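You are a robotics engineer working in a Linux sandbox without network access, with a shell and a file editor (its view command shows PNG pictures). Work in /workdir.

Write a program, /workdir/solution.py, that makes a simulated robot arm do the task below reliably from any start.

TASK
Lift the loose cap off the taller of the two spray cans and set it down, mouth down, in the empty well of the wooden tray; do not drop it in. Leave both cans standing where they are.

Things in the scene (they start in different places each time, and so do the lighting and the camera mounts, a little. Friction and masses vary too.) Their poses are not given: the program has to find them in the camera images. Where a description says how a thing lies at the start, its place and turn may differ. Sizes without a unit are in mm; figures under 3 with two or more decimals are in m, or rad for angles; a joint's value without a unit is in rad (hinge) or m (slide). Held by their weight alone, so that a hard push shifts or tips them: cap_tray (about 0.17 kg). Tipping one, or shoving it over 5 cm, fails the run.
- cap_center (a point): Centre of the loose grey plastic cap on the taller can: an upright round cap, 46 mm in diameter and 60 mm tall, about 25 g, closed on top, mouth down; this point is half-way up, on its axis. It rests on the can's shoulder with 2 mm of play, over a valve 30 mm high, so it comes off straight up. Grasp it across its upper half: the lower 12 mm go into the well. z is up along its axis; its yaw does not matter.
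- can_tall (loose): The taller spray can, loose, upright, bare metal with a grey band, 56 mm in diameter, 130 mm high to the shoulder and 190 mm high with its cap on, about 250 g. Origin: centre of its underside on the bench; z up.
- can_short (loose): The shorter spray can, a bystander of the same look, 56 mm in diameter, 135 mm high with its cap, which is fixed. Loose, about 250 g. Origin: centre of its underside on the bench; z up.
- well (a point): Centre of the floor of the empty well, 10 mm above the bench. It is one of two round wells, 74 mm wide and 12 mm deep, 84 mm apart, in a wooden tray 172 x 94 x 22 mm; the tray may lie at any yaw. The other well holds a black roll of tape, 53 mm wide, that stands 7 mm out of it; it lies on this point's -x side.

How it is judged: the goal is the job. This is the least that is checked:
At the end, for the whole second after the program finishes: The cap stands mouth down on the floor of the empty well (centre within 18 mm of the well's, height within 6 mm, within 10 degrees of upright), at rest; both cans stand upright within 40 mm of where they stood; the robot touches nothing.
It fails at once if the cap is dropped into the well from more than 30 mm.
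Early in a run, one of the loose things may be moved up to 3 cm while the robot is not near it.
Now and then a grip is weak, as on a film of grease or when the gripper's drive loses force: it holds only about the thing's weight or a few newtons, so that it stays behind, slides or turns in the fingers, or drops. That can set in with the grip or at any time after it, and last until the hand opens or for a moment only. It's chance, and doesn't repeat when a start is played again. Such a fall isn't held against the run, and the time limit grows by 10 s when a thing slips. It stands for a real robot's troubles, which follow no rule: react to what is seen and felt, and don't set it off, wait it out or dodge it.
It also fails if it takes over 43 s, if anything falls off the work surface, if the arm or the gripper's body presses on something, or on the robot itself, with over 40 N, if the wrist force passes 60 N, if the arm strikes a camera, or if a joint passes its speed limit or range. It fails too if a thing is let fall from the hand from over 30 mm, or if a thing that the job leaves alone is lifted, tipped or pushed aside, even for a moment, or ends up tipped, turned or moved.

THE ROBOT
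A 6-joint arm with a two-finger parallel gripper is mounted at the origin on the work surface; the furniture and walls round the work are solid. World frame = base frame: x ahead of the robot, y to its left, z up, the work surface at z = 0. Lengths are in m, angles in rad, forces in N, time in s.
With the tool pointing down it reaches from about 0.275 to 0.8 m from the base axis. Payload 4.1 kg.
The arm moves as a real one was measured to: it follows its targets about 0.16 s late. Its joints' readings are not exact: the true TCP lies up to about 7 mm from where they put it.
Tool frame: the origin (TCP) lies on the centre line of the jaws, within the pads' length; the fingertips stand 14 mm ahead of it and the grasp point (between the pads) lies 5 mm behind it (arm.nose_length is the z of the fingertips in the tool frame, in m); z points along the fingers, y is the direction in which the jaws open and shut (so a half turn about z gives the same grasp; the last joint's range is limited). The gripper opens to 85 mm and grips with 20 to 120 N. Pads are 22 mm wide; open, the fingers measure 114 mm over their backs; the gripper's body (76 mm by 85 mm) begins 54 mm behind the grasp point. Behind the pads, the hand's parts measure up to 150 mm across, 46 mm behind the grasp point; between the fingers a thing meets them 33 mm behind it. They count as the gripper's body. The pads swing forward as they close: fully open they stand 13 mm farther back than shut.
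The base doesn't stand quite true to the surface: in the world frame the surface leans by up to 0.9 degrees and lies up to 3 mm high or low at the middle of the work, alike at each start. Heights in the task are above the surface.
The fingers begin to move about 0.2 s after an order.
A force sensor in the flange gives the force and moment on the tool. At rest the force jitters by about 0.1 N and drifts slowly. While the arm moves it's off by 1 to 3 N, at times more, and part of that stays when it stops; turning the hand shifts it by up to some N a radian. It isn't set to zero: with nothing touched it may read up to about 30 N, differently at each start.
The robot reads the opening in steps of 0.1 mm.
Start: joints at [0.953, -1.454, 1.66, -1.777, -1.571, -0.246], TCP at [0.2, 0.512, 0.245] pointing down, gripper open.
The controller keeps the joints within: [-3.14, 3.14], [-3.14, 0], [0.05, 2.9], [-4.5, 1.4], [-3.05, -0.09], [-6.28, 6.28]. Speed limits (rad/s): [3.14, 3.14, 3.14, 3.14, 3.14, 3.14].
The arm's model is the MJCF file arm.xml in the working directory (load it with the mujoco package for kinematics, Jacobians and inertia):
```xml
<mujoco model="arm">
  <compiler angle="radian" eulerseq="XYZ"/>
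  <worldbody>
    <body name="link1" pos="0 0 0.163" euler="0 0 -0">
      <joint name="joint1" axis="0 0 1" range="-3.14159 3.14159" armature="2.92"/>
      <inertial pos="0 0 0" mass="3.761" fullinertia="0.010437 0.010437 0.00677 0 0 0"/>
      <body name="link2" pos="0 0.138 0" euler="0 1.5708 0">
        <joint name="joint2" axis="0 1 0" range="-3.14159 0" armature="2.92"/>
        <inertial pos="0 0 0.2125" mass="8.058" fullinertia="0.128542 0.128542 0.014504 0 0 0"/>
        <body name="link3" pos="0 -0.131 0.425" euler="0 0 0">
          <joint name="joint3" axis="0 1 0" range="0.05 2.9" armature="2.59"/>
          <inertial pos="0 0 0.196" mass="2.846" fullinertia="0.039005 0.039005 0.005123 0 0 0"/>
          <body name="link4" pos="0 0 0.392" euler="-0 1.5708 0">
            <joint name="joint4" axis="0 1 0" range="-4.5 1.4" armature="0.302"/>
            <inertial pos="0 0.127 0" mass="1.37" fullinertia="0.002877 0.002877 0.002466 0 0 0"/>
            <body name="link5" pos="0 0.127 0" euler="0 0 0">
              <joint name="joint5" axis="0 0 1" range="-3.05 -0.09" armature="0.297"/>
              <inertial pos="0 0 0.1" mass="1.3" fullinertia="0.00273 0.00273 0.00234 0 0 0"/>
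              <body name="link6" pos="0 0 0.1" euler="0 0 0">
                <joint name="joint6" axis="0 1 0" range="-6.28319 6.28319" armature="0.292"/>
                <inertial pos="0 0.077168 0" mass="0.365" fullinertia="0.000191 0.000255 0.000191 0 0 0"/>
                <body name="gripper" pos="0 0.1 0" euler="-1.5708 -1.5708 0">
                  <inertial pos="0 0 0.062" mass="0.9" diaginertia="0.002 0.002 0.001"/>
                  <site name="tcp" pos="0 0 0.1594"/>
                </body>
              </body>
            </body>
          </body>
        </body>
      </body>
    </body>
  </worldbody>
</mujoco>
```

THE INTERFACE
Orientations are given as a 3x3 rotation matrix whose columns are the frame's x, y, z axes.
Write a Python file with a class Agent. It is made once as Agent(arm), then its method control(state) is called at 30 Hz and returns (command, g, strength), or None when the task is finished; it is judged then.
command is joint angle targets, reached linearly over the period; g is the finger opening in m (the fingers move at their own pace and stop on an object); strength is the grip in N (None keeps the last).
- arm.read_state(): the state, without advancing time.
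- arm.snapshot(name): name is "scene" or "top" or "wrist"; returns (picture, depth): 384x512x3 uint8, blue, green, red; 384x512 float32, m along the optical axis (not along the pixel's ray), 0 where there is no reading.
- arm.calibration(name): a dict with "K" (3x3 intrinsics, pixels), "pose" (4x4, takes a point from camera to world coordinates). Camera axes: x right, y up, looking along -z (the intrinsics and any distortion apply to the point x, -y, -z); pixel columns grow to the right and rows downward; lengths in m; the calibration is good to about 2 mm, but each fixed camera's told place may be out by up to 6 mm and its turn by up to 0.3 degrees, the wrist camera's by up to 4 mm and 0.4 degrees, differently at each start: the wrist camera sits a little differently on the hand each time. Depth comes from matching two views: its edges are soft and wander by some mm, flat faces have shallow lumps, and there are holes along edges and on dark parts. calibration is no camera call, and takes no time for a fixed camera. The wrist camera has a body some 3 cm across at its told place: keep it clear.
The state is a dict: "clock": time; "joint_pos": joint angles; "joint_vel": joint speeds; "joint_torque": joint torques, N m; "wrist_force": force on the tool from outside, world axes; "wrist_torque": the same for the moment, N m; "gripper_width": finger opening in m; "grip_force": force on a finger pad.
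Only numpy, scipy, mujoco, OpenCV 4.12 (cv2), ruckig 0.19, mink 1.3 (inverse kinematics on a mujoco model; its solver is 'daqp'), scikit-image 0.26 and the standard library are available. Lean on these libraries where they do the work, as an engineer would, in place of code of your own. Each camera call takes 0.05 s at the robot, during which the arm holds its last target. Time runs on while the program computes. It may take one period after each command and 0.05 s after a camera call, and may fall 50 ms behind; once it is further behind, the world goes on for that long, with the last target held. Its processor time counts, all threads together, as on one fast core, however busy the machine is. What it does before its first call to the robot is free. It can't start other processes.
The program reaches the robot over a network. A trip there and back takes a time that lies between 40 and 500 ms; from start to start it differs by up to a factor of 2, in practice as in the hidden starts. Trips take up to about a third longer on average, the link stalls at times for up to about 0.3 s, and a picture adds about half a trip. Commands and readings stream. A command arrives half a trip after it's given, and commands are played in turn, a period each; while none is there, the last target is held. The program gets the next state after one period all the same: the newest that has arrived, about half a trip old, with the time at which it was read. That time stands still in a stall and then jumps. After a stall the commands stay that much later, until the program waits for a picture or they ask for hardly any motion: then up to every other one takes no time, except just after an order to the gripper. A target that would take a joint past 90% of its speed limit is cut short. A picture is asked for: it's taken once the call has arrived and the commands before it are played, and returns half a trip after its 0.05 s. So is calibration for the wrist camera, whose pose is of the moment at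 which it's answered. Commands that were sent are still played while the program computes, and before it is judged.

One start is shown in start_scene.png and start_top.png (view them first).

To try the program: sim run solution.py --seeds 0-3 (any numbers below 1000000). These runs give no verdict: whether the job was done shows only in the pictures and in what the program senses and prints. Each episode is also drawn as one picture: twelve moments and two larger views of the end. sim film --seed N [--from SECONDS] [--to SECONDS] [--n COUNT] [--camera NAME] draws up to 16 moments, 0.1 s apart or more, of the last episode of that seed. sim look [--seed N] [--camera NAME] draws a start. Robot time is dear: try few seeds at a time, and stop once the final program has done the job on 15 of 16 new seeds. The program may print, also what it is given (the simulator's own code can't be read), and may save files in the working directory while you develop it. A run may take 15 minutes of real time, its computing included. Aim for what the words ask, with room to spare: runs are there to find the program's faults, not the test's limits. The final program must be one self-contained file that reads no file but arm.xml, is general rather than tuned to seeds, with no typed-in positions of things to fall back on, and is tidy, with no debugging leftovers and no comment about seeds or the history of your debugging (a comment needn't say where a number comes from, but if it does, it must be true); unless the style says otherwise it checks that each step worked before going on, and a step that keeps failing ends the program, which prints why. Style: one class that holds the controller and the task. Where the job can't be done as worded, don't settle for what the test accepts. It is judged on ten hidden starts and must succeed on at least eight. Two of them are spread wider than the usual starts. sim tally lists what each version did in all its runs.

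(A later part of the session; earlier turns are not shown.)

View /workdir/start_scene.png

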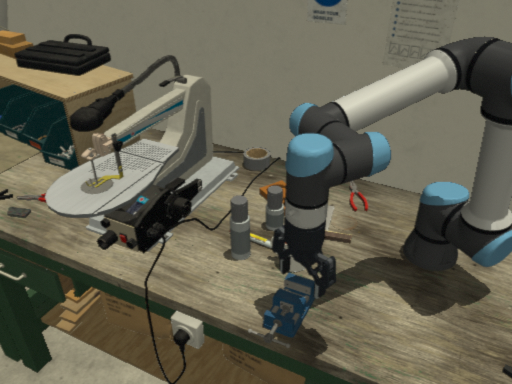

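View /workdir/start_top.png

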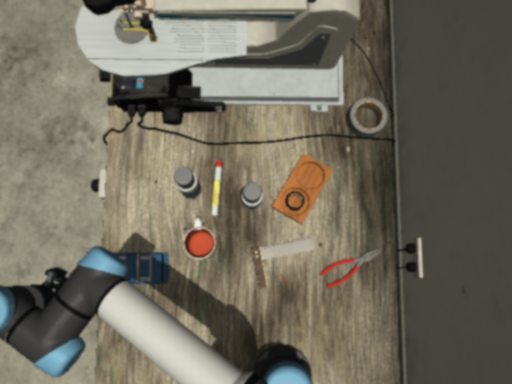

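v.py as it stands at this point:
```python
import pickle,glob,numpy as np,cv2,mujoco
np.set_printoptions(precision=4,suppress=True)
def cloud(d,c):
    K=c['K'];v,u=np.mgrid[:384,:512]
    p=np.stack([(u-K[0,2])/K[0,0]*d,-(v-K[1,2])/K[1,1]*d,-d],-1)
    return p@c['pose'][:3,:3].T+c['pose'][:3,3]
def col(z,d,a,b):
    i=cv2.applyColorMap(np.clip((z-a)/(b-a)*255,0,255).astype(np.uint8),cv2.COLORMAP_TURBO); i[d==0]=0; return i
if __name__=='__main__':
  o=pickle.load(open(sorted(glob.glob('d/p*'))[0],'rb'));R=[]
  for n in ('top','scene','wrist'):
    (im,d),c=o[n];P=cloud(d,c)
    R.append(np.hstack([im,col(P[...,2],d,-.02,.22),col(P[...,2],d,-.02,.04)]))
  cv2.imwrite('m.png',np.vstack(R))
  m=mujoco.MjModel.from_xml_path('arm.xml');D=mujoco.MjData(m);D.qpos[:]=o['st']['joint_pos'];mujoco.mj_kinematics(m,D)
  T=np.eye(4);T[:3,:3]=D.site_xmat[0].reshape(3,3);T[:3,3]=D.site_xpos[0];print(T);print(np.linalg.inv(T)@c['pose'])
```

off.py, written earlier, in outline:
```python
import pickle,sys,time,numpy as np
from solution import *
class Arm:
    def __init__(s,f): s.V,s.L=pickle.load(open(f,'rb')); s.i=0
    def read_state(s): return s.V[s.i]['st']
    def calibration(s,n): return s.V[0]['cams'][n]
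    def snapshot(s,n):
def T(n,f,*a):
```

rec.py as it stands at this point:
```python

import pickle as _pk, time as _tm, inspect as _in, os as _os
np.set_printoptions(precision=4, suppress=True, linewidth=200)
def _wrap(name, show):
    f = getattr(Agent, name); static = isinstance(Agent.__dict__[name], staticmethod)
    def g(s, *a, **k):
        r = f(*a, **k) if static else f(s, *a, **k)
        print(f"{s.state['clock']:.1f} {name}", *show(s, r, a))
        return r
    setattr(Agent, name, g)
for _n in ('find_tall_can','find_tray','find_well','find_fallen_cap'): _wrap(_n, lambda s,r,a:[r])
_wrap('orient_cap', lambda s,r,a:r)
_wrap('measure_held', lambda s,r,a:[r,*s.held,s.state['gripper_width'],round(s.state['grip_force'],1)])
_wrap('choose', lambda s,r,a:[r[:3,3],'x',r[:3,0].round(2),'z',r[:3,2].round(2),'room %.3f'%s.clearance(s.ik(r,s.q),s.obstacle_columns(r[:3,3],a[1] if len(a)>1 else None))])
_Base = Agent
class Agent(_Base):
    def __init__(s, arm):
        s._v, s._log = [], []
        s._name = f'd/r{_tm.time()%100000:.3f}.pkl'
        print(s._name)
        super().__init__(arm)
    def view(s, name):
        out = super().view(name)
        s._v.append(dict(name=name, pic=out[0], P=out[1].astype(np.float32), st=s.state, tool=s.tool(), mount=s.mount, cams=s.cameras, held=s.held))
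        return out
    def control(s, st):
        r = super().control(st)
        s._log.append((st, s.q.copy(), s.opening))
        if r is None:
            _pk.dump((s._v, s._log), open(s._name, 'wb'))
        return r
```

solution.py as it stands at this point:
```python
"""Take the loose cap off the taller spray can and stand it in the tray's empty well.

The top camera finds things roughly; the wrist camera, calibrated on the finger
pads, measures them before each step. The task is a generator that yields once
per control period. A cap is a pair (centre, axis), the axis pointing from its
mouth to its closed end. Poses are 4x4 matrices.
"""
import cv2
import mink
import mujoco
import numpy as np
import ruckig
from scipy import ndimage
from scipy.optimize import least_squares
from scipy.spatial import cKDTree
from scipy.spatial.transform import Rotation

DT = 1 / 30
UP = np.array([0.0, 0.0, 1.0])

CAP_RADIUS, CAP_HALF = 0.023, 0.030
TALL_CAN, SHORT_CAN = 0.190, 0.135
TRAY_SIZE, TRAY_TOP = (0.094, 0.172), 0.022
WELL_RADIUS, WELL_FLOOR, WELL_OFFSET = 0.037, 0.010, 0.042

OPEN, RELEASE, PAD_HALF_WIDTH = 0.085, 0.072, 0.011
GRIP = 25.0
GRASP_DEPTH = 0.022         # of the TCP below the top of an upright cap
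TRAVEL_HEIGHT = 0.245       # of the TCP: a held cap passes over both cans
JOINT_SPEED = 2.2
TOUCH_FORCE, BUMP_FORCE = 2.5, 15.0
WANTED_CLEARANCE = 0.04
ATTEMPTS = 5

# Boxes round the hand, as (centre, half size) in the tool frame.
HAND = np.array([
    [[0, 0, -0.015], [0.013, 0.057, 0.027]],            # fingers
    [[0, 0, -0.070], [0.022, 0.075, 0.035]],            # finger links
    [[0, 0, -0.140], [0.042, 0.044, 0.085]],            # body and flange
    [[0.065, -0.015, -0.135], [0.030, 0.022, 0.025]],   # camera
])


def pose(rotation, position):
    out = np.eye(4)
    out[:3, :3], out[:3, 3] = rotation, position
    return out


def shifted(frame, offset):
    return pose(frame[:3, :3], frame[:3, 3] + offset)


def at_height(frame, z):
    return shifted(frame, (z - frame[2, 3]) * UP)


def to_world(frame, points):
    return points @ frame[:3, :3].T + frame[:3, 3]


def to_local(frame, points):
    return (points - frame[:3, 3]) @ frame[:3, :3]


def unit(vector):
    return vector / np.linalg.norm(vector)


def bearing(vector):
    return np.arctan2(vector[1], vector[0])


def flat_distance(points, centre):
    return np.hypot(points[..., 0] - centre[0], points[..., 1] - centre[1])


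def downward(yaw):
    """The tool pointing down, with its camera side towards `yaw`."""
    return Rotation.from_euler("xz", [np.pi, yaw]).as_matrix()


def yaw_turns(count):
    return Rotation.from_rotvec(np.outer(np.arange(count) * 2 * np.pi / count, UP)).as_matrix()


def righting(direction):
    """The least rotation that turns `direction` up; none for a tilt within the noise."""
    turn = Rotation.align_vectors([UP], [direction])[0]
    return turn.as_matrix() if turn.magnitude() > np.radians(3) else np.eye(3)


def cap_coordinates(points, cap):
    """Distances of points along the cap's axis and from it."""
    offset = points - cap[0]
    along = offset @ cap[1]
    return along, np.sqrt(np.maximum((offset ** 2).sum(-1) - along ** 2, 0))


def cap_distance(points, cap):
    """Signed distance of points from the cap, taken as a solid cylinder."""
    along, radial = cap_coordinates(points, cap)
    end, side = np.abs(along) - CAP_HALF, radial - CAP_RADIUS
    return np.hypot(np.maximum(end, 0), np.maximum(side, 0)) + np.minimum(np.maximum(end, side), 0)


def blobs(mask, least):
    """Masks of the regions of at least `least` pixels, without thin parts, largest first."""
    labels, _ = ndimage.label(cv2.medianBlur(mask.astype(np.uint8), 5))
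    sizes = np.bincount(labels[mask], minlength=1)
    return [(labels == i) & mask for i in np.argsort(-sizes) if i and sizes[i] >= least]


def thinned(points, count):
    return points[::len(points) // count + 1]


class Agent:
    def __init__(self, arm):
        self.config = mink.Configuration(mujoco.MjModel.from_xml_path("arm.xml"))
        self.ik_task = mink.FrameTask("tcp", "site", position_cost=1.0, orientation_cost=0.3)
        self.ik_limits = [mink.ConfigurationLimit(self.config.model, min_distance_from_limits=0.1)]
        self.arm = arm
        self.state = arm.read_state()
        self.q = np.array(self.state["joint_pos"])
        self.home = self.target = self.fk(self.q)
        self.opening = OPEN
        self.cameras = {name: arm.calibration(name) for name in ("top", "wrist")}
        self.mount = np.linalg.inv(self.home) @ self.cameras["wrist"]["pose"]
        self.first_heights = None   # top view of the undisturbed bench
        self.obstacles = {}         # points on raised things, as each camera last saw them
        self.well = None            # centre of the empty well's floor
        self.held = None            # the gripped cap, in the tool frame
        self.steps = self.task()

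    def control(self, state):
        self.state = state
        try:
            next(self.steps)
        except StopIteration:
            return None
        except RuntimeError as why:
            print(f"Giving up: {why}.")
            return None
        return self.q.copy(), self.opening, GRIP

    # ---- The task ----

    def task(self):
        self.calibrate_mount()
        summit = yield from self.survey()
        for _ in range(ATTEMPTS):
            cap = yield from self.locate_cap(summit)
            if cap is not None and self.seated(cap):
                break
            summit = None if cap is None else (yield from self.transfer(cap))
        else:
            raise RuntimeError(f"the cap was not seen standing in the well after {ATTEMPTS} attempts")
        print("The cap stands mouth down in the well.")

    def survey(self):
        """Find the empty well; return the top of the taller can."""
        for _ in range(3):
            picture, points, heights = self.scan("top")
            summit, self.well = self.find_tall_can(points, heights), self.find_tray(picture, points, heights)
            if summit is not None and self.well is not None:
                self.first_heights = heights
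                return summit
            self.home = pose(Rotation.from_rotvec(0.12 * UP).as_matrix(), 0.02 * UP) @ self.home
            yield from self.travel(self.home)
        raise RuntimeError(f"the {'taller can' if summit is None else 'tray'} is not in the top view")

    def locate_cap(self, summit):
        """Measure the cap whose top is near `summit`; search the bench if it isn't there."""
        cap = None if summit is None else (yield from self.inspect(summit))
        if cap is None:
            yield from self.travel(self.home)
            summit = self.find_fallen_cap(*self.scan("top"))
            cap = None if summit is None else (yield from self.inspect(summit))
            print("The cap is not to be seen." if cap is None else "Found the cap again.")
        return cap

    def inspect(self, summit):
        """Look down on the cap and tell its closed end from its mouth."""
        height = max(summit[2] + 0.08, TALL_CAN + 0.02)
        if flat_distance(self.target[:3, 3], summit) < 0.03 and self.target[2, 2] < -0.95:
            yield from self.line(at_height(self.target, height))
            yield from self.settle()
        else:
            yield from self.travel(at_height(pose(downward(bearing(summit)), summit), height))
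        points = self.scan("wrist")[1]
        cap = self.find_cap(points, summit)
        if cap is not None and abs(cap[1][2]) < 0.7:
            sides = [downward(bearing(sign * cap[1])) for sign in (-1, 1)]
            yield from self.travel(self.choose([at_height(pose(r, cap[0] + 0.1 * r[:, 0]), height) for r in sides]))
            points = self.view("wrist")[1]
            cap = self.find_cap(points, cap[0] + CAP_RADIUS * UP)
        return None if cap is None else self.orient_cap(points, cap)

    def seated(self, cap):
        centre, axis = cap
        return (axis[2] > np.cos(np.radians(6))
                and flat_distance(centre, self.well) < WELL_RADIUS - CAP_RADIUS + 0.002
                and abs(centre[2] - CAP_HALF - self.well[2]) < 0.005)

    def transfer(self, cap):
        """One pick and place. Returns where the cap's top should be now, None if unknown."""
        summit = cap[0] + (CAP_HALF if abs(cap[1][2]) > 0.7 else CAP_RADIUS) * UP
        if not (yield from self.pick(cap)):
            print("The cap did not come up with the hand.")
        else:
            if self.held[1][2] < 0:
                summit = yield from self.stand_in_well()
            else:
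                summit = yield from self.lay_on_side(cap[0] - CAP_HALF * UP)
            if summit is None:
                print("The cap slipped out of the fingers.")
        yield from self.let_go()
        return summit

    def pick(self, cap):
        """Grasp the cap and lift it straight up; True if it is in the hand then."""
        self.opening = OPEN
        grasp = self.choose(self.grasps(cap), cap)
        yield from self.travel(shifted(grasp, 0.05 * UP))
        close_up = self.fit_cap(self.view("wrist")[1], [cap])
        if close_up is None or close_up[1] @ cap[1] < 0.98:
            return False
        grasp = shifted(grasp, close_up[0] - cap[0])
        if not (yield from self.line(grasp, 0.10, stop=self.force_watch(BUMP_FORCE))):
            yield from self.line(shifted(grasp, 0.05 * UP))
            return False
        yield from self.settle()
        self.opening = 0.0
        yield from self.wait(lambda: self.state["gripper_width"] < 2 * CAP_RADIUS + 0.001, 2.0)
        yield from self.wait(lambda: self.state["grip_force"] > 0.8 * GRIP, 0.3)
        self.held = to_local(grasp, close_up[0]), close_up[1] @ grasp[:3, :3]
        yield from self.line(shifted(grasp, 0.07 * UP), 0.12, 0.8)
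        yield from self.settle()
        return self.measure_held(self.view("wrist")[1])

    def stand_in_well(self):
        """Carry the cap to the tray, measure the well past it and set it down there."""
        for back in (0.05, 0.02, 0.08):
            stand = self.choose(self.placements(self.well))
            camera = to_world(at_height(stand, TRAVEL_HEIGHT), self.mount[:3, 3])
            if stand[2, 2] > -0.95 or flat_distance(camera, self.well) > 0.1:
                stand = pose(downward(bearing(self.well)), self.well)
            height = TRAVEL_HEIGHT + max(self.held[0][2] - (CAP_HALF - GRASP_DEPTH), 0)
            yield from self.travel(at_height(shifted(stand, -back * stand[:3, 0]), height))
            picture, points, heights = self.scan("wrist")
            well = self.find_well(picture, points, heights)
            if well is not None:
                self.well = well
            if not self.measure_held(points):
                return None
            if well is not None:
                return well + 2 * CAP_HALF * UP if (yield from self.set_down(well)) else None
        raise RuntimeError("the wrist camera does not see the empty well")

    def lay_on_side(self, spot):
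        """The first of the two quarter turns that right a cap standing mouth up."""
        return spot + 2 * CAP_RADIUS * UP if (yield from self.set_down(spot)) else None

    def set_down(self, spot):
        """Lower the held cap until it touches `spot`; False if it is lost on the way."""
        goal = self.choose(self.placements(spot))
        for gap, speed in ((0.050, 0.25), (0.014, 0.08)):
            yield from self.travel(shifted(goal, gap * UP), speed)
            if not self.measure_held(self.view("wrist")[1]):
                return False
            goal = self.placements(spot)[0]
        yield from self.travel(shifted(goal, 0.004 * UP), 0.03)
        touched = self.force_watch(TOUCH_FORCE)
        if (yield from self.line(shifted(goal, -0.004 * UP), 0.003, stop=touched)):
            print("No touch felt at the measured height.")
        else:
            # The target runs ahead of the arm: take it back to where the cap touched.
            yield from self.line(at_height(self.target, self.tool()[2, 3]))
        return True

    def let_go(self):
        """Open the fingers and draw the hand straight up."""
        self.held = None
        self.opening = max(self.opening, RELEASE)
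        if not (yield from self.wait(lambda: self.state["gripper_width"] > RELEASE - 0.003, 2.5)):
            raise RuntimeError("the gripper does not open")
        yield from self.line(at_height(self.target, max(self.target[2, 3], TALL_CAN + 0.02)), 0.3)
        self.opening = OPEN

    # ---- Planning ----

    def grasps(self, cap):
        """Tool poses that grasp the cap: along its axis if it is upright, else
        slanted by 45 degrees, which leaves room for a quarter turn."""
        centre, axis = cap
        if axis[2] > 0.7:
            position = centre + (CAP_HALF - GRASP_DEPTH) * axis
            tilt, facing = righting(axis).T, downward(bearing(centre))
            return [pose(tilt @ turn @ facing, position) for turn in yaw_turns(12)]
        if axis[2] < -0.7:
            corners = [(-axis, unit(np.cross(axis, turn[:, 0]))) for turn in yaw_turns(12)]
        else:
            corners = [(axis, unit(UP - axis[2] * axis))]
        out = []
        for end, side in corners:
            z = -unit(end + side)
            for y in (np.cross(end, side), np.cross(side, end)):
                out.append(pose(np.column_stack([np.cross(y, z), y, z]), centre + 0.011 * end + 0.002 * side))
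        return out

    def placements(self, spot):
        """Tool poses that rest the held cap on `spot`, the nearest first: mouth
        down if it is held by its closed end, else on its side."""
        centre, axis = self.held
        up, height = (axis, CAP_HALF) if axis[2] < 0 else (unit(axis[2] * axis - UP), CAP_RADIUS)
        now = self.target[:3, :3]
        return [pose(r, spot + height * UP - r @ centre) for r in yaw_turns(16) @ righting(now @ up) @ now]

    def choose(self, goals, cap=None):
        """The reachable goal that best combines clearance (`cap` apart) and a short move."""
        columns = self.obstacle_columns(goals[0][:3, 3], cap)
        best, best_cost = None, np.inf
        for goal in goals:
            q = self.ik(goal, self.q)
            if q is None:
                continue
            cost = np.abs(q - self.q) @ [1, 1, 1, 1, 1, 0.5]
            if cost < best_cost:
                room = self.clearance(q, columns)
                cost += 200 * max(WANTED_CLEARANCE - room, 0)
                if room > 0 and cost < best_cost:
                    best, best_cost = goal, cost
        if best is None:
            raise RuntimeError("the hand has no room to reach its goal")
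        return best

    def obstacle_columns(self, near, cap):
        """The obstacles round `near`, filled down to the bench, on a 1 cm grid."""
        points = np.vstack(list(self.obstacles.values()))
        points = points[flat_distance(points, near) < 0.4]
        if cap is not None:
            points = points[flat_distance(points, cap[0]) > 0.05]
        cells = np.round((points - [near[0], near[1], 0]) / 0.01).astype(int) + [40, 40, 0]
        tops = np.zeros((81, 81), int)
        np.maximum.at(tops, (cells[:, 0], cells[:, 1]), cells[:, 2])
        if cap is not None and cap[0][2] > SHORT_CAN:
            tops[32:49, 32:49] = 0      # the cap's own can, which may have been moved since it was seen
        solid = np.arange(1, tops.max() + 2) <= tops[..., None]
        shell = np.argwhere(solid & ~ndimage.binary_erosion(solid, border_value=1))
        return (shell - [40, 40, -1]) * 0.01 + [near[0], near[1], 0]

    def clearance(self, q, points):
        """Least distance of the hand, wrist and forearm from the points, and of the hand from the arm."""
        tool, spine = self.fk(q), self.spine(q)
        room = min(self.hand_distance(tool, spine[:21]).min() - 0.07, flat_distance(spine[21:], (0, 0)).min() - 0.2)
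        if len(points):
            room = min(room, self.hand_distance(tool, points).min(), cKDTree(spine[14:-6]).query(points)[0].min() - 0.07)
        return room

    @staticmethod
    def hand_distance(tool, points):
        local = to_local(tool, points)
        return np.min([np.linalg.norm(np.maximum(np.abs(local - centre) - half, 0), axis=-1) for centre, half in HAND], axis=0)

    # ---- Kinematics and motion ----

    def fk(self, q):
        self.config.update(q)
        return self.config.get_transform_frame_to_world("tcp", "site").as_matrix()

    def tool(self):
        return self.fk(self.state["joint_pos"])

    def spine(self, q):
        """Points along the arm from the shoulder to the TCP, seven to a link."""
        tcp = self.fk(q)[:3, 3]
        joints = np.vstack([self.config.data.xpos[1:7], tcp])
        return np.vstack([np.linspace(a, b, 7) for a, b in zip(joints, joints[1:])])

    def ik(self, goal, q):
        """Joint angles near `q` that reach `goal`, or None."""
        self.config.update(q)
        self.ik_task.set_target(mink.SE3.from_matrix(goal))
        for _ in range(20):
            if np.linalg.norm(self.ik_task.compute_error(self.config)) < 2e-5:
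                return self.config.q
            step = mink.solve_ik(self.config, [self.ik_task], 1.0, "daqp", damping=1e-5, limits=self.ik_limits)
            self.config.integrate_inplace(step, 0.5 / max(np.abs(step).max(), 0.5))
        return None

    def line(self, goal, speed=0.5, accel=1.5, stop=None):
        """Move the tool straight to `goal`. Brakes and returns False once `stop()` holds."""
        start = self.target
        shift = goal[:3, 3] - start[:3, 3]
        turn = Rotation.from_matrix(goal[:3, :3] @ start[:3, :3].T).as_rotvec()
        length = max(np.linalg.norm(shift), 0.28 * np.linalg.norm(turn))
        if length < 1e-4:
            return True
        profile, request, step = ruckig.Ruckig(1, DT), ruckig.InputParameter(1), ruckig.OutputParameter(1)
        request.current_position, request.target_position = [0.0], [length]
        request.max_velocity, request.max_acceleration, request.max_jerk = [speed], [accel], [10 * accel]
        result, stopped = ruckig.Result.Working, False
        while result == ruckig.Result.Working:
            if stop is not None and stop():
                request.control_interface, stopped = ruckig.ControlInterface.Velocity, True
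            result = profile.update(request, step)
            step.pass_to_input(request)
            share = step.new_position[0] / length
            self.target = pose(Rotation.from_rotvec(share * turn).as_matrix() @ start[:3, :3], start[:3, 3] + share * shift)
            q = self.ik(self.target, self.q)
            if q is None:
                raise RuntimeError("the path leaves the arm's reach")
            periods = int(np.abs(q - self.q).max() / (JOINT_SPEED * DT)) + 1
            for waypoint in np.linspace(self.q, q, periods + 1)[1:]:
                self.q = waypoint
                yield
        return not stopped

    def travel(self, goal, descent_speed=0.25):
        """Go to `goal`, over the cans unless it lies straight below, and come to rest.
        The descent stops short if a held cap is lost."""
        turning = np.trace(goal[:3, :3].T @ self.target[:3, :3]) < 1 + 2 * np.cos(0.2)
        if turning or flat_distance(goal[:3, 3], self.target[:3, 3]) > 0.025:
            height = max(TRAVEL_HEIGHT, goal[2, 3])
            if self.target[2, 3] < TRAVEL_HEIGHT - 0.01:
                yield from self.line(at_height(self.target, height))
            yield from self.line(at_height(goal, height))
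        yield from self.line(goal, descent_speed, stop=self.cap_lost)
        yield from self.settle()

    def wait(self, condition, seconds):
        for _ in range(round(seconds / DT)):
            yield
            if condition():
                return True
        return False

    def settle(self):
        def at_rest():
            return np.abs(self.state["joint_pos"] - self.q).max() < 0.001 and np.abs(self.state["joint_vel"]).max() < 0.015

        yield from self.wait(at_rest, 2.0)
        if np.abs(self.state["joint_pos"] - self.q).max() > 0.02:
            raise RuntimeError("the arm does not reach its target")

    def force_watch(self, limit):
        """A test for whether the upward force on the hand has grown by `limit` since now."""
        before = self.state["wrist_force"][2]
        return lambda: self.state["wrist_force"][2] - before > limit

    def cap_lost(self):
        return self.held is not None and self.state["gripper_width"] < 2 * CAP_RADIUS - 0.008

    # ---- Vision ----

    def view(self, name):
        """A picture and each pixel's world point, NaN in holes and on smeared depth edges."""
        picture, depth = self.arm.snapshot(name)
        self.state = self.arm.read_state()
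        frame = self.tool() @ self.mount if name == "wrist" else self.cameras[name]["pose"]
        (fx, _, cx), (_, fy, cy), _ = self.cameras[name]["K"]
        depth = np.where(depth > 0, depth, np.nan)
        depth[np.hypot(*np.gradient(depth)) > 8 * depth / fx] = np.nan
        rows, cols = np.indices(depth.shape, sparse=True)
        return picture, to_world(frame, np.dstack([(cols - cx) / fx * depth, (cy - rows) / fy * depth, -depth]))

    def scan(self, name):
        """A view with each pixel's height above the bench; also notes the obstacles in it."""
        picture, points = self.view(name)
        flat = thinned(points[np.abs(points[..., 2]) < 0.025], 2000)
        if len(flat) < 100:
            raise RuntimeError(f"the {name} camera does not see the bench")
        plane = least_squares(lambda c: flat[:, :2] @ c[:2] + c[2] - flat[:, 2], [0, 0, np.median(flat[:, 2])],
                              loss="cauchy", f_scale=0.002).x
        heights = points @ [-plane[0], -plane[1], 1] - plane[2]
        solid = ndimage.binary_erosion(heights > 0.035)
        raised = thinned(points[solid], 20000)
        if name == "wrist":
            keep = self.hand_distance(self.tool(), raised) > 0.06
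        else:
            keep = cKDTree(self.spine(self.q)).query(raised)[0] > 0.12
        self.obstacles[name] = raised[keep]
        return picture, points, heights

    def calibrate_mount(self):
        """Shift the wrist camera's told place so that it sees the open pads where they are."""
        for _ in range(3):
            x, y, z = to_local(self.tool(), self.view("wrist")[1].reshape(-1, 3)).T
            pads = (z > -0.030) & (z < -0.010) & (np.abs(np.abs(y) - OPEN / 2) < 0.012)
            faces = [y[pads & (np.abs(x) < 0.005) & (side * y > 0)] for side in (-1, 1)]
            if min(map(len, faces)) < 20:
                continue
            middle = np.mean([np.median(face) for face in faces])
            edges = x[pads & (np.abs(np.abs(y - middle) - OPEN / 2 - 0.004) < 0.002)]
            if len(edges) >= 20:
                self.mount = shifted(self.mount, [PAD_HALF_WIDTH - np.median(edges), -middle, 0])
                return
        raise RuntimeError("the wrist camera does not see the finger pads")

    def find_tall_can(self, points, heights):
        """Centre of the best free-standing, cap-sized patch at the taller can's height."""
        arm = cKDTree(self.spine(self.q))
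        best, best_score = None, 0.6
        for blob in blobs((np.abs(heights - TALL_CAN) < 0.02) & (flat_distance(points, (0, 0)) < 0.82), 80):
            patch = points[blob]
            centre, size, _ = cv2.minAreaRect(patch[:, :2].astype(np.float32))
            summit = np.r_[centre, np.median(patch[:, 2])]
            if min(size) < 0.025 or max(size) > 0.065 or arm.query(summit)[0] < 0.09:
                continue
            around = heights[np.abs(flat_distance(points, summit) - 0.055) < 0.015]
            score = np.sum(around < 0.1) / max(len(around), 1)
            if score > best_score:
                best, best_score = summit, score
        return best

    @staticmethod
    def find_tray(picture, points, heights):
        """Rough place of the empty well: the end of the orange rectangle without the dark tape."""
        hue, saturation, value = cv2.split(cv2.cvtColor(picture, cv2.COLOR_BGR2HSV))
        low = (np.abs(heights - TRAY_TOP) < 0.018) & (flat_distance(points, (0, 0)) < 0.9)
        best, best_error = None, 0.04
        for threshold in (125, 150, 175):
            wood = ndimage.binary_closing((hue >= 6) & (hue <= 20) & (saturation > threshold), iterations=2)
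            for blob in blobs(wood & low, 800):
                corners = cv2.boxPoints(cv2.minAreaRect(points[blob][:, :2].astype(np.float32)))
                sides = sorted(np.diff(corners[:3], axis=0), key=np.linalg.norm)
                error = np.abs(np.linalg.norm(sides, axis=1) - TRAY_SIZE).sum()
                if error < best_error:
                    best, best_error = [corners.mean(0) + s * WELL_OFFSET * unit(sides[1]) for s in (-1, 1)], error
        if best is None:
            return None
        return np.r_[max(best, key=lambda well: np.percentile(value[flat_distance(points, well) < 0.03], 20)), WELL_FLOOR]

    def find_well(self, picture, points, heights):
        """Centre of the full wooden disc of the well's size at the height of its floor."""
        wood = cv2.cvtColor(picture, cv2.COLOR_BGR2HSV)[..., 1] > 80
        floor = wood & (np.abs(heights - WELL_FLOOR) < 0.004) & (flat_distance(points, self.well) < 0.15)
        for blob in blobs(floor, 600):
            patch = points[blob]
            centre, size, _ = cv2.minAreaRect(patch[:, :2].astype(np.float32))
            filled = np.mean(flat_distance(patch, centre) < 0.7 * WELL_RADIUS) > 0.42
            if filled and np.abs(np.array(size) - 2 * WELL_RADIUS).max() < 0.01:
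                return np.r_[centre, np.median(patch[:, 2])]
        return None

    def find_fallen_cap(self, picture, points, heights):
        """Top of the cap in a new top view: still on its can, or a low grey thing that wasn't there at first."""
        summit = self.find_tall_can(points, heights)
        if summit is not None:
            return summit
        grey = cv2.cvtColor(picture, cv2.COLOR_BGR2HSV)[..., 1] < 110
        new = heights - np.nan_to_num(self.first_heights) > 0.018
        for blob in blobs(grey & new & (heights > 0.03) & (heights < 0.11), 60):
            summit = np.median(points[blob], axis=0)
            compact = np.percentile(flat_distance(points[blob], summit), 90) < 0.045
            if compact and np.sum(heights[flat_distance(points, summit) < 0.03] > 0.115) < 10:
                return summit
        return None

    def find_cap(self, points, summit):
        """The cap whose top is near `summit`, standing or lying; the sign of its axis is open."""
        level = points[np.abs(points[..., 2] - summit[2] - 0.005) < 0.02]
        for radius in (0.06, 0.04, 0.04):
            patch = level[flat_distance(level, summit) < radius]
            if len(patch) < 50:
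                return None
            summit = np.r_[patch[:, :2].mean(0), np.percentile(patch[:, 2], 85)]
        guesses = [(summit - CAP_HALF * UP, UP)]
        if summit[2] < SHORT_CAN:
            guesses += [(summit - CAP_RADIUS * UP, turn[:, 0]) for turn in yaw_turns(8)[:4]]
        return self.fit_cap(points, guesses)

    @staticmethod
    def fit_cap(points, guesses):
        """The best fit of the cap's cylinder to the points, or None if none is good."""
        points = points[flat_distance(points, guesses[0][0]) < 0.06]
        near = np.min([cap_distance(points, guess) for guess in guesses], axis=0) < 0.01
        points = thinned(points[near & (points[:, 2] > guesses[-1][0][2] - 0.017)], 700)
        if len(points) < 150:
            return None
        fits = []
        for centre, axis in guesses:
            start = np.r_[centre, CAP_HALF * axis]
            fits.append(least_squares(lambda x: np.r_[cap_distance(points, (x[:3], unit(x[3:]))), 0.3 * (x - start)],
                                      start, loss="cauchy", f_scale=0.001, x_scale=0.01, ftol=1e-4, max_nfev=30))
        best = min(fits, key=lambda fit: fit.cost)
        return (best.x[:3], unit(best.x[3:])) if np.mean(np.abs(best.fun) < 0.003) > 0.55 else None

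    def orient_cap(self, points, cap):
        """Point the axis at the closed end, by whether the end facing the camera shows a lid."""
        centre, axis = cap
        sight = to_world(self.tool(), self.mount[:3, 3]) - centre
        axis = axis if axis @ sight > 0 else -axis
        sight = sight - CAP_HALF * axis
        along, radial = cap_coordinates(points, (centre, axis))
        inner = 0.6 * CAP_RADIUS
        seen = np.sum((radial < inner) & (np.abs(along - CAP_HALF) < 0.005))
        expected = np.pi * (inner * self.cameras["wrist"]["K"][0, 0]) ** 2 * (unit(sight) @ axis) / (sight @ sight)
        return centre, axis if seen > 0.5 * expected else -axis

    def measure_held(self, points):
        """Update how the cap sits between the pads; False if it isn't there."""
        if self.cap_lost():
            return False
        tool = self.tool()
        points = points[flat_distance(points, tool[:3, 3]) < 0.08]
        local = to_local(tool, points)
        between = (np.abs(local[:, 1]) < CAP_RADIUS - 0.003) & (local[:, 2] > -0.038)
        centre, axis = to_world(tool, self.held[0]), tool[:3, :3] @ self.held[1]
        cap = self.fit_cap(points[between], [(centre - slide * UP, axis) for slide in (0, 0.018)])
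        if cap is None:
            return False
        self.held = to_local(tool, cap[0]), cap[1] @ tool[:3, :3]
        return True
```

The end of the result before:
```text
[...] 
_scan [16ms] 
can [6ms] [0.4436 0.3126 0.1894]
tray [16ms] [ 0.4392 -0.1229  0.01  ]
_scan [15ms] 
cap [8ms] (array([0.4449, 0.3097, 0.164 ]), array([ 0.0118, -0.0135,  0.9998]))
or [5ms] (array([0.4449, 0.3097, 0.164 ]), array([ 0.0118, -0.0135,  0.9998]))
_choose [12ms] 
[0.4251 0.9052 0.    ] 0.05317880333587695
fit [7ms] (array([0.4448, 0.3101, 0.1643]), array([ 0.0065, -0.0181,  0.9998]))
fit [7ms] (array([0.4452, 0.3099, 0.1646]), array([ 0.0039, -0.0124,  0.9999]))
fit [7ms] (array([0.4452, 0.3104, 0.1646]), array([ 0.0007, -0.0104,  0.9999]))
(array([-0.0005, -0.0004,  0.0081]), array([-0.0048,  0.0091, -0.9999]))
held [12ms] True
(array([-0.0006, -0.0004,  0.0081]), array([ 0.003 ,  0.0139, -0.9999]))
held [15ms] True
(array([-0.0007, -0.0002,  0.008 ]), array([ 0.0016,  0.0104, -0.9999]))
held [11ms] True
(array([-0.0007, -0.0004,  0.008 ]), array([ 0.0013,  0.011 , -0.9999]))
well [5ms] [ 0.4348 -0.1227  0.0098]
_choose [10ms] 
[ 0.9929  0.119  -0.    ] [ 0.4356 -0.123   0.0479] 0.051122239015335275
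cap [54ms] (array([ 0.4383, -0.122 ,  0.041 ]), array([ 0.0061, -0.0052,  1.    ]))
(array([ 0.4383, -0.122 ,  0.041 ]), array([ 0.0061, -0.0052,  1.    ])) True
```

```bash
cd /workdir; cat solution.py rec.py > dev.py; sim run dev.py --seeds 3-6
```

```text
seed 3: ran (17.57 s, 0.23 s of it while the program computed)
  peaks (forces smoothed over 0.04 s; joint_speed as a share of its limit): {'wrist_N': 9.21, 'joint_speed': 0.4}
  printed:
    d/r88238.283.pkl
    0.4 find_tall_can [0.5026 0.0504 0.186 ]
    0.4 find_tray [ 0.549  -0.2316  0.01  ]
    2.4 orient_cap [0.5039 0.05   0.1637] [-0.0038 -0.0144  0.9999]
    2.4 choose [0.5039 0.0499 0.1717] x [0.81 0.58 0.  ] z [ 0. -0. -1.] room 0.054
    7.1 measure_held True [ 0.0006 -0.0002  0.0083] [-0.0003  0.0147 -0.9999] 0.045863999999999995 25.6
    7.1 choose [ 0.5485 -0.2319  0.0483] x [0.97 0.23 0.  ] z [ 0. -0. -1.] room 0.054
    8.6 find_well [ 0.5441 -0.227   0.0118]
    8.6 measure_held True [ 0.0005 -0.0001  0.0083] [ 0.0065  0.01   -0.9999] 0.045863999999999995 25.6
    8.6 choose [ 0.5436 -0.2272  0.0501] x [0.97 0.23 0.  ] z [ 0. -0. -1.] room 0.054
    10.6 measure_held True [ 0.0006 -0.0002  0.0083] [ 0.0034  0.0108 -0.9999] 0.045863999999999995 25.7
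    11.7 measure_held True [ 0.0004 -0.      0.0083] [ 0.0016  0.0111 -0.9999] 0.045863999999999995 25.7
    16.1 orient_cap [ 0.5429 -0.2274  0.0419] [ 0.0122 -0.0047  0.9999]
    The cap stands mouth down in the well.
seed 4: ran (18.85 s, 0.22 s of it while the program computed)
  peaks (forces smoothed over 0.04 s; joint_speed as a share of its limit): {'wrist_N': 11.55, 'joint_speed': 0.39}
  printed:
    d/r88238.283.pkl
    0.5 find_tall_can [0.5038 0.2889 0.1821]
    0.5 find_tray [ 0.4707 -0.1813  0.01  ]
    2.3 orient_cap [0.5085 0.2803 0.1607] [ 0.0088 -0.0136  0.9999]
    2.3 choose [0.5085 0.2802 0.1687] x [ 1.   -0.02  0.  ] z [-0. -0. -1.] room 0.043
    7.5 measure_held True [ 0.0003 -0.0004  0.0082] [ 0.0071  0.0049 -1.    ] 0.045239999999999995 25.6
    7.5 choose [ 0.4702 -0.1814  0.0482] x [ 0.69 -0.72 -0.  ] z [-0. -0. -1.] room 0.040
    9.4 find_well [ 0.4735 -0.1843  0.0079]
    9.4 measure_held True [ 0.0003 -0.0005  0.0083] [ 0.0036  0.0118 -0.9999] 0.045239999999999995 25.6
    9.4 choose [ 0.4729 -0.1845  0.0461] x [ 0.69 -0.72 -0.  ] z [-0. -0. -1.] room 0.040
    11.5 measure_held True [ 0.0002 -0.0003  0.0082] [ 0.0022  0.0063 -1.    ] 0.045239999999999995 25.6
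    12.7 measure_held True [ 0.0003 -0.0003  0.0082] [-0.      0.0045 -1.    ] 0.045239999999999995 25.6
    17.4 orient_cap [ 0.473  -0.185   0.0378] [ 0.0158 -0.0138  0.9998]
    The cap stands mouth down in the well.
seed 5: ran (16.47 s, 0.2 s of it while the program computed)
  peaks (forces smoothed over 0.04 s; joint_speed as a share of its limit): {'wrist_N': 9.8, 'joint_speed': 0.39}
  printed:
    d/r88238.283.pkl
    0.3 find_tall_can [0.4123 0.0914 0.1842]
    0.3 find_tray [ 0.4957 -0.1572  0.01  ]
    2.2 orient_cap [0.4148 0.0881 0.1613] [ 0.0118 -0.0113  0.9999]
    2.2 choose [0.4149 0.088  0.1693] x [0.98 0.21 0.  ] z [ 0. -0. -1.] room 0.039
    6.2 measure_held True [-0.0004  0.      0.0111] [ 0.0043 -0.0035 -1.    ] 0.044303999999999996 33.3
    6.2 choose [ 0.4961 -0.1572  0.0511] x [ 0.98 -0.18  0.  ] z [-0. -0. -1.] room 0.040
    7.6 find_well [ 0.4969 -0.1609  0.0097]
    7.6 measure_held True [-0.0003  0.0002  0.0111] [ 0.004  -0.0004 -1.    ] 0.044303999999999996 33.3
    7.6 choose [ 0.4972 -0.1608  0.0508] x [ 0.98 -0.18 -0.  ] z [-0. -0. -1.] room 0.040
    9.5 measure_held True [-0.0003  0.0001  0.0112] [ 0.0026 -0.0001 -1.    ] 0.044303999999999996 33.3
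    10.6 measure_held True [-0.0004  0.0001  0.0111] [ 0.0047 -0.0005 -1.    ] 0.044303999999999996 33.3
    15.0 orient_cap [ 0.4967 -0.161   0.0395] [-0.0042 -0.0178  0.9998]
    The cap stands mouth down in the well.
seed 6: ran (18.23 s, 0.24 s of it while the program computed)
  peaks (forces smoothed over 0.04 s; joint_speed as a share of its limit): {'wrist_N': 9.79, 'joint_speed': 0.4}
  printed:
    d/r88238.283.pkl
    0.5 find_tall_can [0.5081 0.3692 0.1883]
    0.5 find_tray [ 0.5546 -0.1766  0.01  ]
    2.4 orient_cap [0.5118 0.3678 0.1665] [ 0.0083 -0.0089  0.9999]
    2.4 choose [0.5118 0.3678 0.1745] x [0.41 0.91 0.  ] z [ 0. -0. -1.] room 0.052
    7.3 measure_held True [ 0.0003 -0.0001  0.0081] [-0.0061  0.0073 -1.    ] 0.045447999999999995 25.6
    7.3 choose [ 0.5544 -0.1768  0.0481] x [0.94 0.35 0.  ] z [ 0. -0. -1.] room 0.054
    9.4 find_well [ 0.5489 -0.1784  0.0116]
    9.4 measure_held True [ 0.0004 -0.0004  0.008 ] [-0.0026  0.0109 -0.9999] 0.045447999999999995 25.6
    9.4 choose [ 0.5487 -0.1789  0.0496] x [ 0.94  0.35 -0.  ] z [ 0. -0. -1.] room 0.054
    11.5 measure_held True [ 0.0003 -0.0002  0.008 ] [-0.0035  0.0067 -1.    ] 0.045447999999999995 25.6
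    12.7 measure_held True [ 0.0003 -0.      0.008 ] [-0.0047  0.01   -0.9999] 0.045447999999999995 25.6
    16.8 orient_cap [ 0.5482 -0.1786  0.0421] [-0.0013 -0.01    0.9999]
    The cap stands mouth down in the well.
seed 3 drawn, picture: /workdir/pics/film_9_3.png
seed 4 drawn, picture: /workdir/pics/film_9_4.png
seed 5 drawn, picture: /workdir/pics/film_9_5.png
seed 6 drawn, picture: /workdir/pics/film_9_6.png
4 run
```

```bash
cd /workdir; sed -i 's/self.hand_distance(tool, spine\[:21\])/self.hand_distance(tool, spine[:20])/' solution.py
sed -i "s/r{_tm.time()%100000:.3f}/r{_os.urandom(3).hex()}/" rec.py
cat > drop.py <<'E'

_Rec = Agent
class Agent(_Rec):
    _n = 0
    def control(s, st):
        r = super().control(st)
        if r is not None and s._n < 5 and (s._n or (s.held is not None and abs(st['joint_vel'][0]) > 0.2)):
            s._n += 1
            return r[0], 0.055, r[2]
        return r
E
cat solution.py rec.py drop.py > devdrop.py; sim run devdrop.py --seeds 2-4
```

```text
seed 2: ran (37.16 s, 0.57 s of it while the program computed)
  peaks (forces smoothed over 0.04 s; joint_speed as a share of its limit): {'wrist_N': 3.0, 'joint_speed': 0.44}
  printed:
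    d/r404c49.pkl
    0.3 find_tall_can [0.4123 0.3576 0.1891]
    0.3 find_tray [ 0.4641 -0.0472  0.01  ]
    1.8 orient_cap [0.409  0.3506 0.1634] [ 0.006 -0.006  1.   ]
    1.8 choose [0.409  0.3505 0.1714] x [0.76 0.65 0.  ] z [ 0. -0. -1.] room 0.091
    5.7 measure_held True [-0.0001 -0.      0.0079] [-0.0055  0.0001 -1.    ] 0.045343999999999995 25.6
    5.7 choose [ 0.4642 -0.0472  0.0479] x [ 1.   -0.08  0.  ] z [-0. -0. -1.] room 0.057
    7.5 find_well [ 0.4558 -0.0521  0.0092]
    7.5 measure_held False [-0.0001 -0.      0.0079] [-0.0055  0.0001 -1.    ] 0.0 0.0
    The cap slipped out of the fingers.
    10.4 find_tall_can None
    10.4 find_fallen_cap [0.5127 0.1522 0.0453]
    12.8 choose [0.6026 0.1673 0.21  ] x [ 0.98  0.19 -0.  ] z [ 0. -0. -1.] room 0.080
    The cap is not to be seen.
    17.3 find_tall_can None
    17.3 find_fallen_cap [0.5125 0.1517 0.0454]
    19.8 choose [0.6021 0.1705 0.21  ] x [0.97 0.22 0.  ] z [ 0. -0. -1.] room 0.075
    The cap is not to be seen.
    24.3 find_tall_can None
    24.3 find_fallen_cap [0.5117 0.1521 0.0448]
    26.7 choose [0.6027 0.1671 0.21  ] x [0.98 0.19 0.  ] z [ 0. -0. -1.] room 0.074
    The cap is not to be seen.
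    31.3 find_tall_can None
    31.3 find_fallen_cap [0.5112 0.1513 0.0457]
    33.6 choose [0.6029 0.1668 0.21  ] x [ 0.98  0.18 -0.  ] z [ 0. -0. -1.] room 0.074
    The cap is not to be seen.
    Giving up: the cap was not seen standing in the well after 5 attempts.
seed 3: ran (17.69 s, 0.2 s of it while the program computed)
  peaks (forces smoothed over 0.04 s; joint_speed as a share of its limit): {'wrist_N': 3.03, 'joint_speed': 0.58}
  printed:
    d/r91fdcc.pkl
    0.4 find_tall_can [0.5026 0.0504 0.186 ]
    0.4 find_tray [ 0.549  -0.2316  0.01  ]
    2.4 orient_cap [0.5039 0.05   0.1637] [-0.0038 -0.0144  0.9999]
    2.4 choose [0.5039 0.0499 0.1717] x [1.  0.1 0. ] z [ 0. -0. -1.] room 0.092
    6.4 measure_held True [ 0.0005 -0.      0.0083] [ 0.0064  0.0045 -1.    ] 0.045343999999999995 25.6
    6.4 choose [ 0.5485 -0.2315  0.0483] x [ 0.96 -0.29  0.  ] z [-0. -0. -1.] room 0.067
    7.9 find_well [ 0.5434 -0.2265  0.0119]
    7.9 measure_held False [ 0.0005 -0.      0.0083] [ 0.0064  0.0045 -1.    ] 0.0 0.0
    The cap slipped out of the fingers.
    11.2 find_tall_can None
    11.2 find_fallen_cap [ 0.3121 -0.1333  0.0392]
    14.0 choose [ 0.3616 -0.2106  0.21  ] x [ 0.54 -0.84  0.  ] z [-0. -0. -1.] room 0.085
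    16.3 orient_cap [ 0.3077 -0.1249  0.0265] [-0.5481  0.8364  0.0009]
    Found the cap again.
    Giving up: the hand has no room to reach its goal.
seed 4: ran (14.14 s, 0.12 s of it while the program computed)
  peaks (forces smoothed over 0.04 s; joint_speed as a share of its limit): {'wrist_N': 3.48, 'joint_speed': 0.47}
  printed:
    d/rf1b047.pkl
    0.5 find_tall_can [0.5038 0.2889 0.1821]
    0.5 find_tray [ 0.4707 -0.1813  0.01  ]
    2.3 orient_cap [0.5088 0.2801 0.1608] [-0.0016 -0.0082  1.    ]
    2.3 choose [0.5088 0.2801 0.1688] x [0.88 0.48 0.  ] z [ 0. -0. -1.] room 0.091
    6.7 measure_held True [ 0.0003 -0.0004  0.0083] [ 0.0018  0.0074 -1.    ] 0.045967999999999995 25.6
    6.7 choose [ 0.4703 -0.1816  0.0483] x [ 0.96 -0.28 -0.  ] z [-0. -0. -1.] room 0.093
    8.7 find_well [ 0.4735 -0.1838  0.0078]
    8.7 measure_held False [ 0.0003 -0.0004  0.0083] [ 0.0018  0.0074 -1.    ] 0.0 0.0
    The cap slipped out of the fingers.
    12.0 find_tall_can None
    12.0 find_fallen_cap None
    The cap is not to be seen.
    12.2 find_tall_can None
    12.2 find_fallen_cap None
    The cap is not to be seen.
    12.5 find_tall_can None
    12.5 find_fallen_cap None
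    The cap is not to be seen.
    12.7 find_tall_can None
    12.7 find_fallen_cap None
    The cap is not to be seen.
    Giving up: the cap was not seen standing in the well after 5 attempts.
seed 2 drawn, picture: /workdir/pics/film_12_2.png
seed 3 drawn, picture: /workdir/pics/film_12_3.png
seed 4 drawn, picture: /workdir/pics/film_12_4.png
3 run
```

```bash
cd /workdir; cat > v4.py <<'E'
from v import *
import sys
R=[]
for a in sys.argv[1:]:
    f,ii=a.split(':');V,L=pickle.load(open(f'd/{f}.pkl','rb'));ii=[int(i) for i in ii.split(',')]
    v=V[ii[-1]];R.append(np.hstack([V[i]['pic'] for i in ii]+[col(np.nan_to_num(v['P'][...,2]),np.isfinite(v['P'][...,2]),0,.1)]))
cv2.imwrite('m.png',np.vstack(R))
E
python3 v4.py r404c49:6,7,8 r91fdcc:6,7,8 rf1b047:1,5,6
```

View /workdir/m.png

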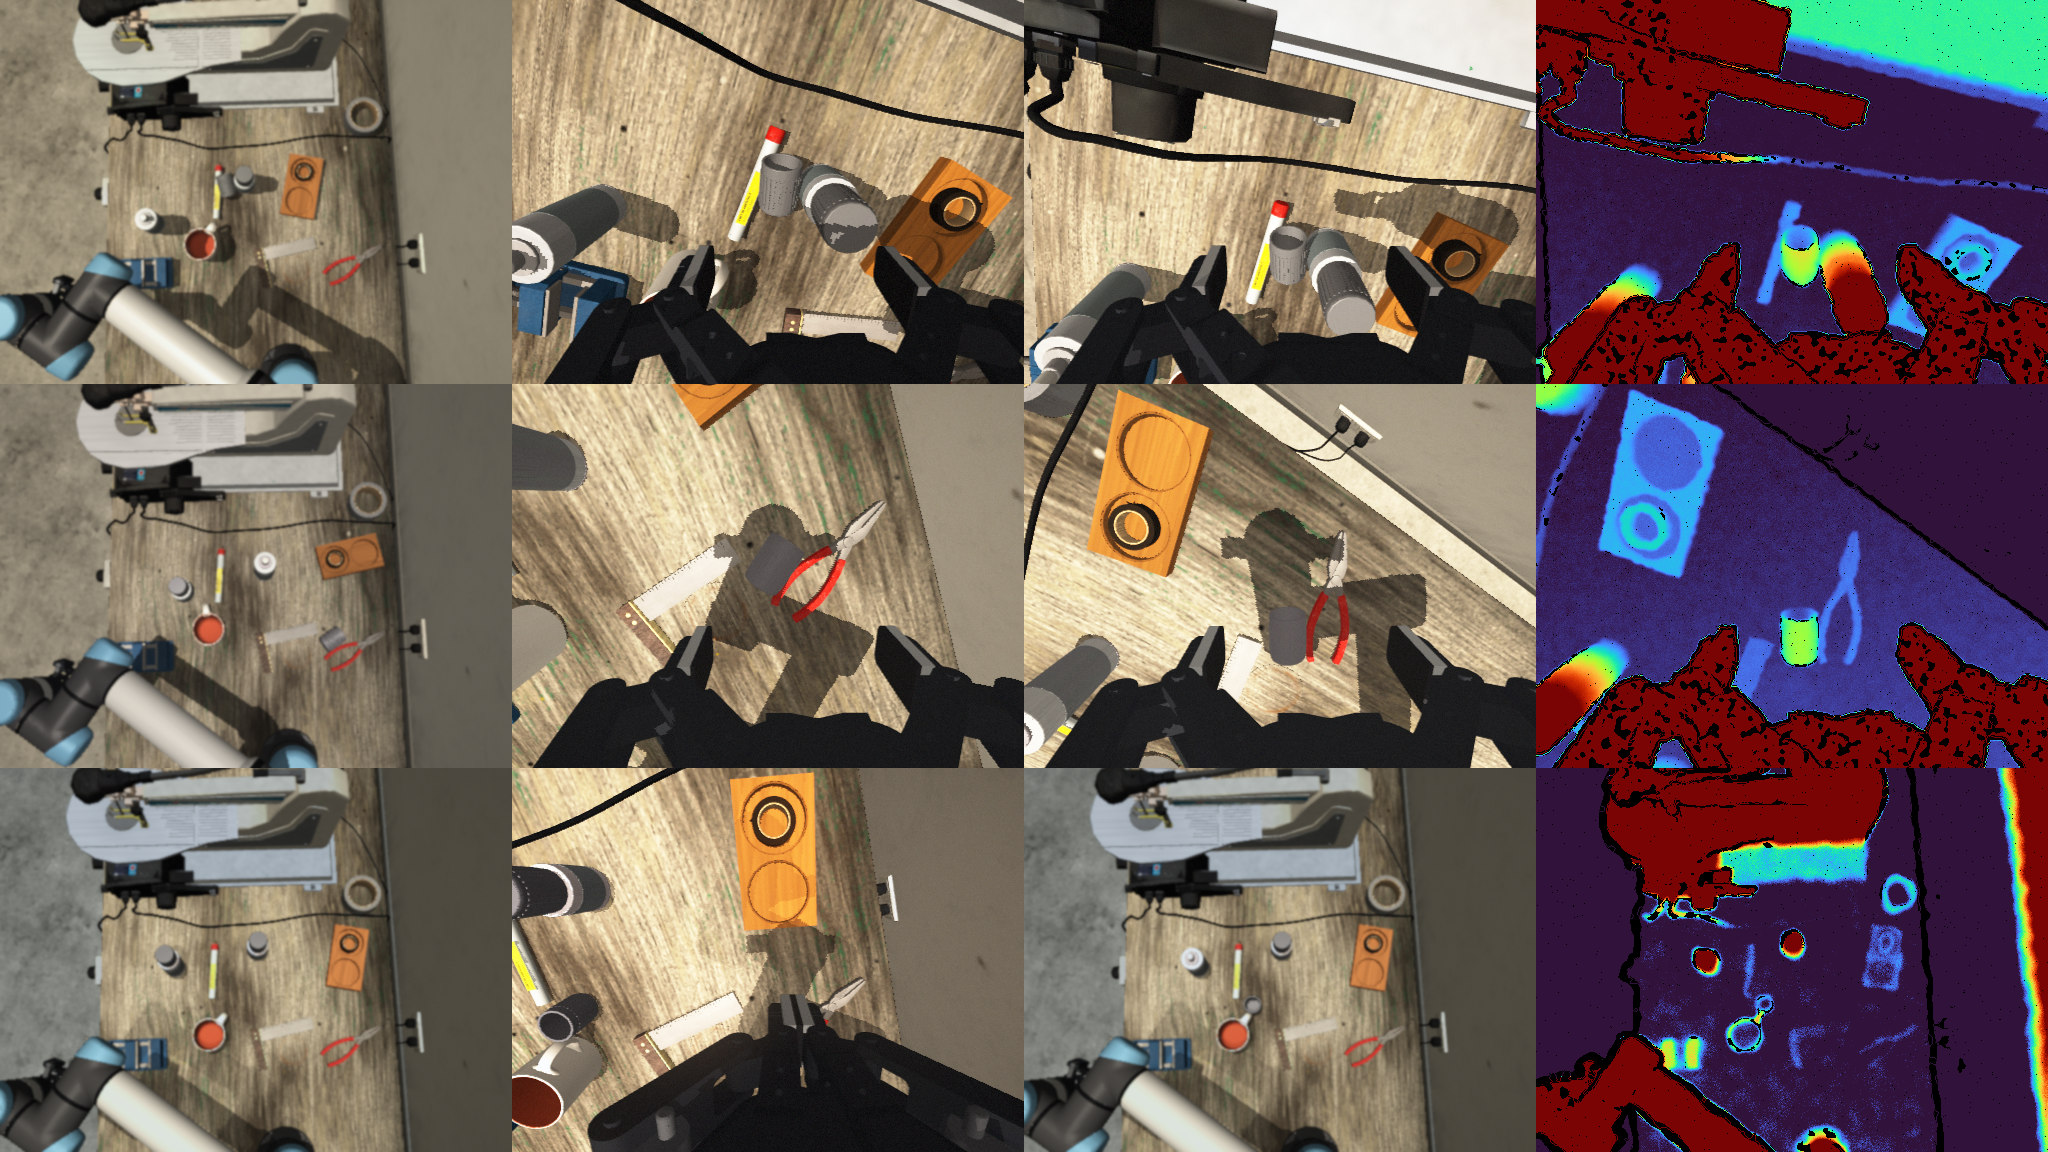

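```bash
cd /workdir; cat > ed.py <<'E'
s=open('solution.py').read()
def rep(a,b):
    global s
    assert s.count(a)==1,a
    s=s.replace(a,b)
def between(a,b,new):
    global s
    i=s.index(a);j=s.index(b,i);s=s[:i]+new+s[j:]
between('    def grasps(','    def placements(','''    def grasps(self, cap):
        """Tool poses that grasp the cap: along its axis if it is upright, else
        slanted between an end and a side, which leaves room for a quarter turn."""
        centre, axis = cap
        if axis[2] > 0.7:
            position = centre + (CAP_HALF - GRASP_DEPTH) * axis
            tilt, facing = righting(axis).T, downward(bearing(centre))
            return [pose(tilt @ turn @ facing, position) for turn in yaw_turns(12)]

        def slanted(end, side, degrees, camera_at_end):
            z = -np.sin(np.radians(degrees)) * end - np.cos(np.radians(degrees)) * side
            y = np.cross(end, side) if camera_at_end else np.cross(side, end)
            return pose(np.column_stack([np.cross(y, z), y, z]), centre + 0.012 * end + 0.004 * side)

        slants = [(45, True), (45, False)]
        if axis[2] < -0.7:
            return [slanted(-axis, unit(np.cross(axis, turn[:, 0])), *s) for turn in yaw_turns(12) for s in slants]
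        return [slanted(axis, unit(UP - axis[2] * axis), *s) for s in slants + [(28, True)]]

''')
rep('''points = points[flat_distance(points, cap[0]) > 0.05]''','''points = points[(flat_distance(points, cap[0]) > 0.05) | (points[:, 2] > cap[0][2] + 0.045)]''')
between('    def clearance(','    @staticmethod\n    def hand_distance','''    def clearance(self, q, points):
        """Least room that the hand, wrist and forearm have from the points, the bench and the robot itself."""
        tool, spine = self.fk(q), self.spine(q)
        base = np.linspace([0, 0, 0], [0, 0, spine[0, 2]], 4)
        undersides = to_world(tool, HAND[1:, 0])[:, 2] - HAND[1:, 1] @ np.abs(tool[2, :3])
        gaps = [undersides,
                spine[14:-6, 2] - LINK_RADIUS,
                self.hand_distance(tool, np.vstack([base, spine[:20]])) - LINK_RADIUS,
                cdist(spine[21:-6], np.vstack([base, spine[:12]])) - 2 * LINK_RADIUS,
                self.hand_distance(tool, points),
                cdist(spine[14:-6], points) - LINK_RADIUS]
        return min(gap.min(initial=np.inf) for gap in gaps)

''')
rep('from scipy.spatial.transform','from scipy.spatial.distance import cdist\nfrom scipy.spatial.transform')
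rep('WANTED_CLEARANCE = 0.04','LINK_RADIUS, WANTED_CLEARANCE = 0.07, 0.04')
between('        grey = cv2','    def find_cap(','''        grey = cv2.cvtColor(picture, cv2.COLOR_BGR2HSV)[..., 1] < 110
        low = (heights < 0.11) & (np.abs(self.first_heights) < 0.035)
        near_tall = ndimage.maximum_filter(heights > 0.115, 11)
        growth = ndimage.uniform_filter(np.where(grey & low & ~near_tall, heights - self.first_heights, 0), 15)
        growth -= ndimage.uniform_filter(growth, 45)
        for blob in blobs((growth > max(0.7 * growth.max(), 0.004)) & np.isfinite(heights), 10):
            summit = np.median(points[blob], axis=0)
            return np.r_[summit[:2], max(summit[2], 2 * CAP_RADIUS)]
        return None

''')
rep('''        return (best.x[:3], unit(best.x[3:])) if np.mean(np.abs(best.fun) < 0.003) > 0.55 else None''',
'''        cap = best.x[:3], unit(best.x[3:])
        distance = cap_distance(points, cap)
        return cap if np.sum(np.abs(distance) < 0.003) > max(0.6 * np.sum(distance < 0.01), 100) else None''')
open('solution.py','w').write(s)
E
python3 ed.py; cat > off2.py <<'E'
from off import *
for f in ('r404c49','r91fdcc','rf1b047'):
    arm=Arm(f'd/{f}.pkl');A=Agent(arm);A.calibrate_mount();arm.i=1
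    v=A.scan('top');A.first_heights=v[2];A.well=A.find_tray(*v)
    def go(i): arm.i=i;A.q=arm.V[i]['st']['joint_pos'];A.target=A.fk(A.q)
    for i in range(6,len(arm.V)):
      if arm.V[i]['name']=='top': go(i);T('fallen',A.find_fallen_cap,*A.scan('top'))
    go(6);s=A.find_fallen_cap(*A.scan('top'))
    if f=='rf1b047': go(5);P=A.scan('wrist')[1];c=T('cap',A.find_cap,P,s)
    else:
      go(7);c=T('cap',A.find_cap,A.scan('wrist')[1],s);go(8);P=A.view('wrist')[1];c=T('cap',A.find_cap,P,c[0]+.023*UP)
    if c is None: continue
    c=T('or',A.orient_cap,P,c)
    col=A.obstacle_columns(c[0],c)
    print([None if (q:=A.ik(g,A.q)) is None else round(float(A.clearance(q,col)),3) for g in A.grasps(c)])
E
OMP_NUM_THREADS=1 python3 off2.py
```

```text
fallen [18ms] [0.5127 0.1534 0.0505]
fallen [15ms] [0.5099 0.1535 0.0494]
fallen [18ms] [0.511  0.1538 0.0496]
fallen [15ms] [0.5096 0.1517 0.0489]
cap [44ms] (array([0.5044, 0.1481, 0.0294]), array([0.9453, 0.1783, 0.273 ]))
cap [50ms] None
fallen [15ms] [ 0.3144 -0.1332  0.046 ]
cap [42ms] (array([ 0.3075, -0.1264,  0.0262]), array([-0.5395,  0.842 ,  0.0046]))
cap [37ms] (array([ 0.3077, -0.1249,  0.0265]), array([-0.5481,  0.8364,  0.0009]))
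or [5ms] (array([ 0.3077, -0.1249,  0.0265]), array([-0.5481,  0.8364,  0.0009]))
[None, None, None]
fallen [16ms] [0.3957 0.1423 0.046 ]
fallen [15ms] [0.395  0.1423 0.046 ]
fallen [15ms] [0.3911 0.138  0.046 ]
fallen [15ms] [0.3935 0.1421 0.046 ]
cap [57ms] (array([0.3947, 0.1349, 0.0278]), array([ 0.0146, -0.0277,  0.9995]))
or [6ms] (array([0.3947, 0.1349, 0.0278]), array([-0.0146,  0.0277, -0.9995]))
[0.0, 0.0, 0.005, 0.005, 0.0, 0.0, 0.004, 0.004, 0.0, 0.0, 0.0, 0.0, 0.0, 0.0, 0.0, 0.0, 0.0, 0.0, None, None, None, None, 0.0, 0.0]
```

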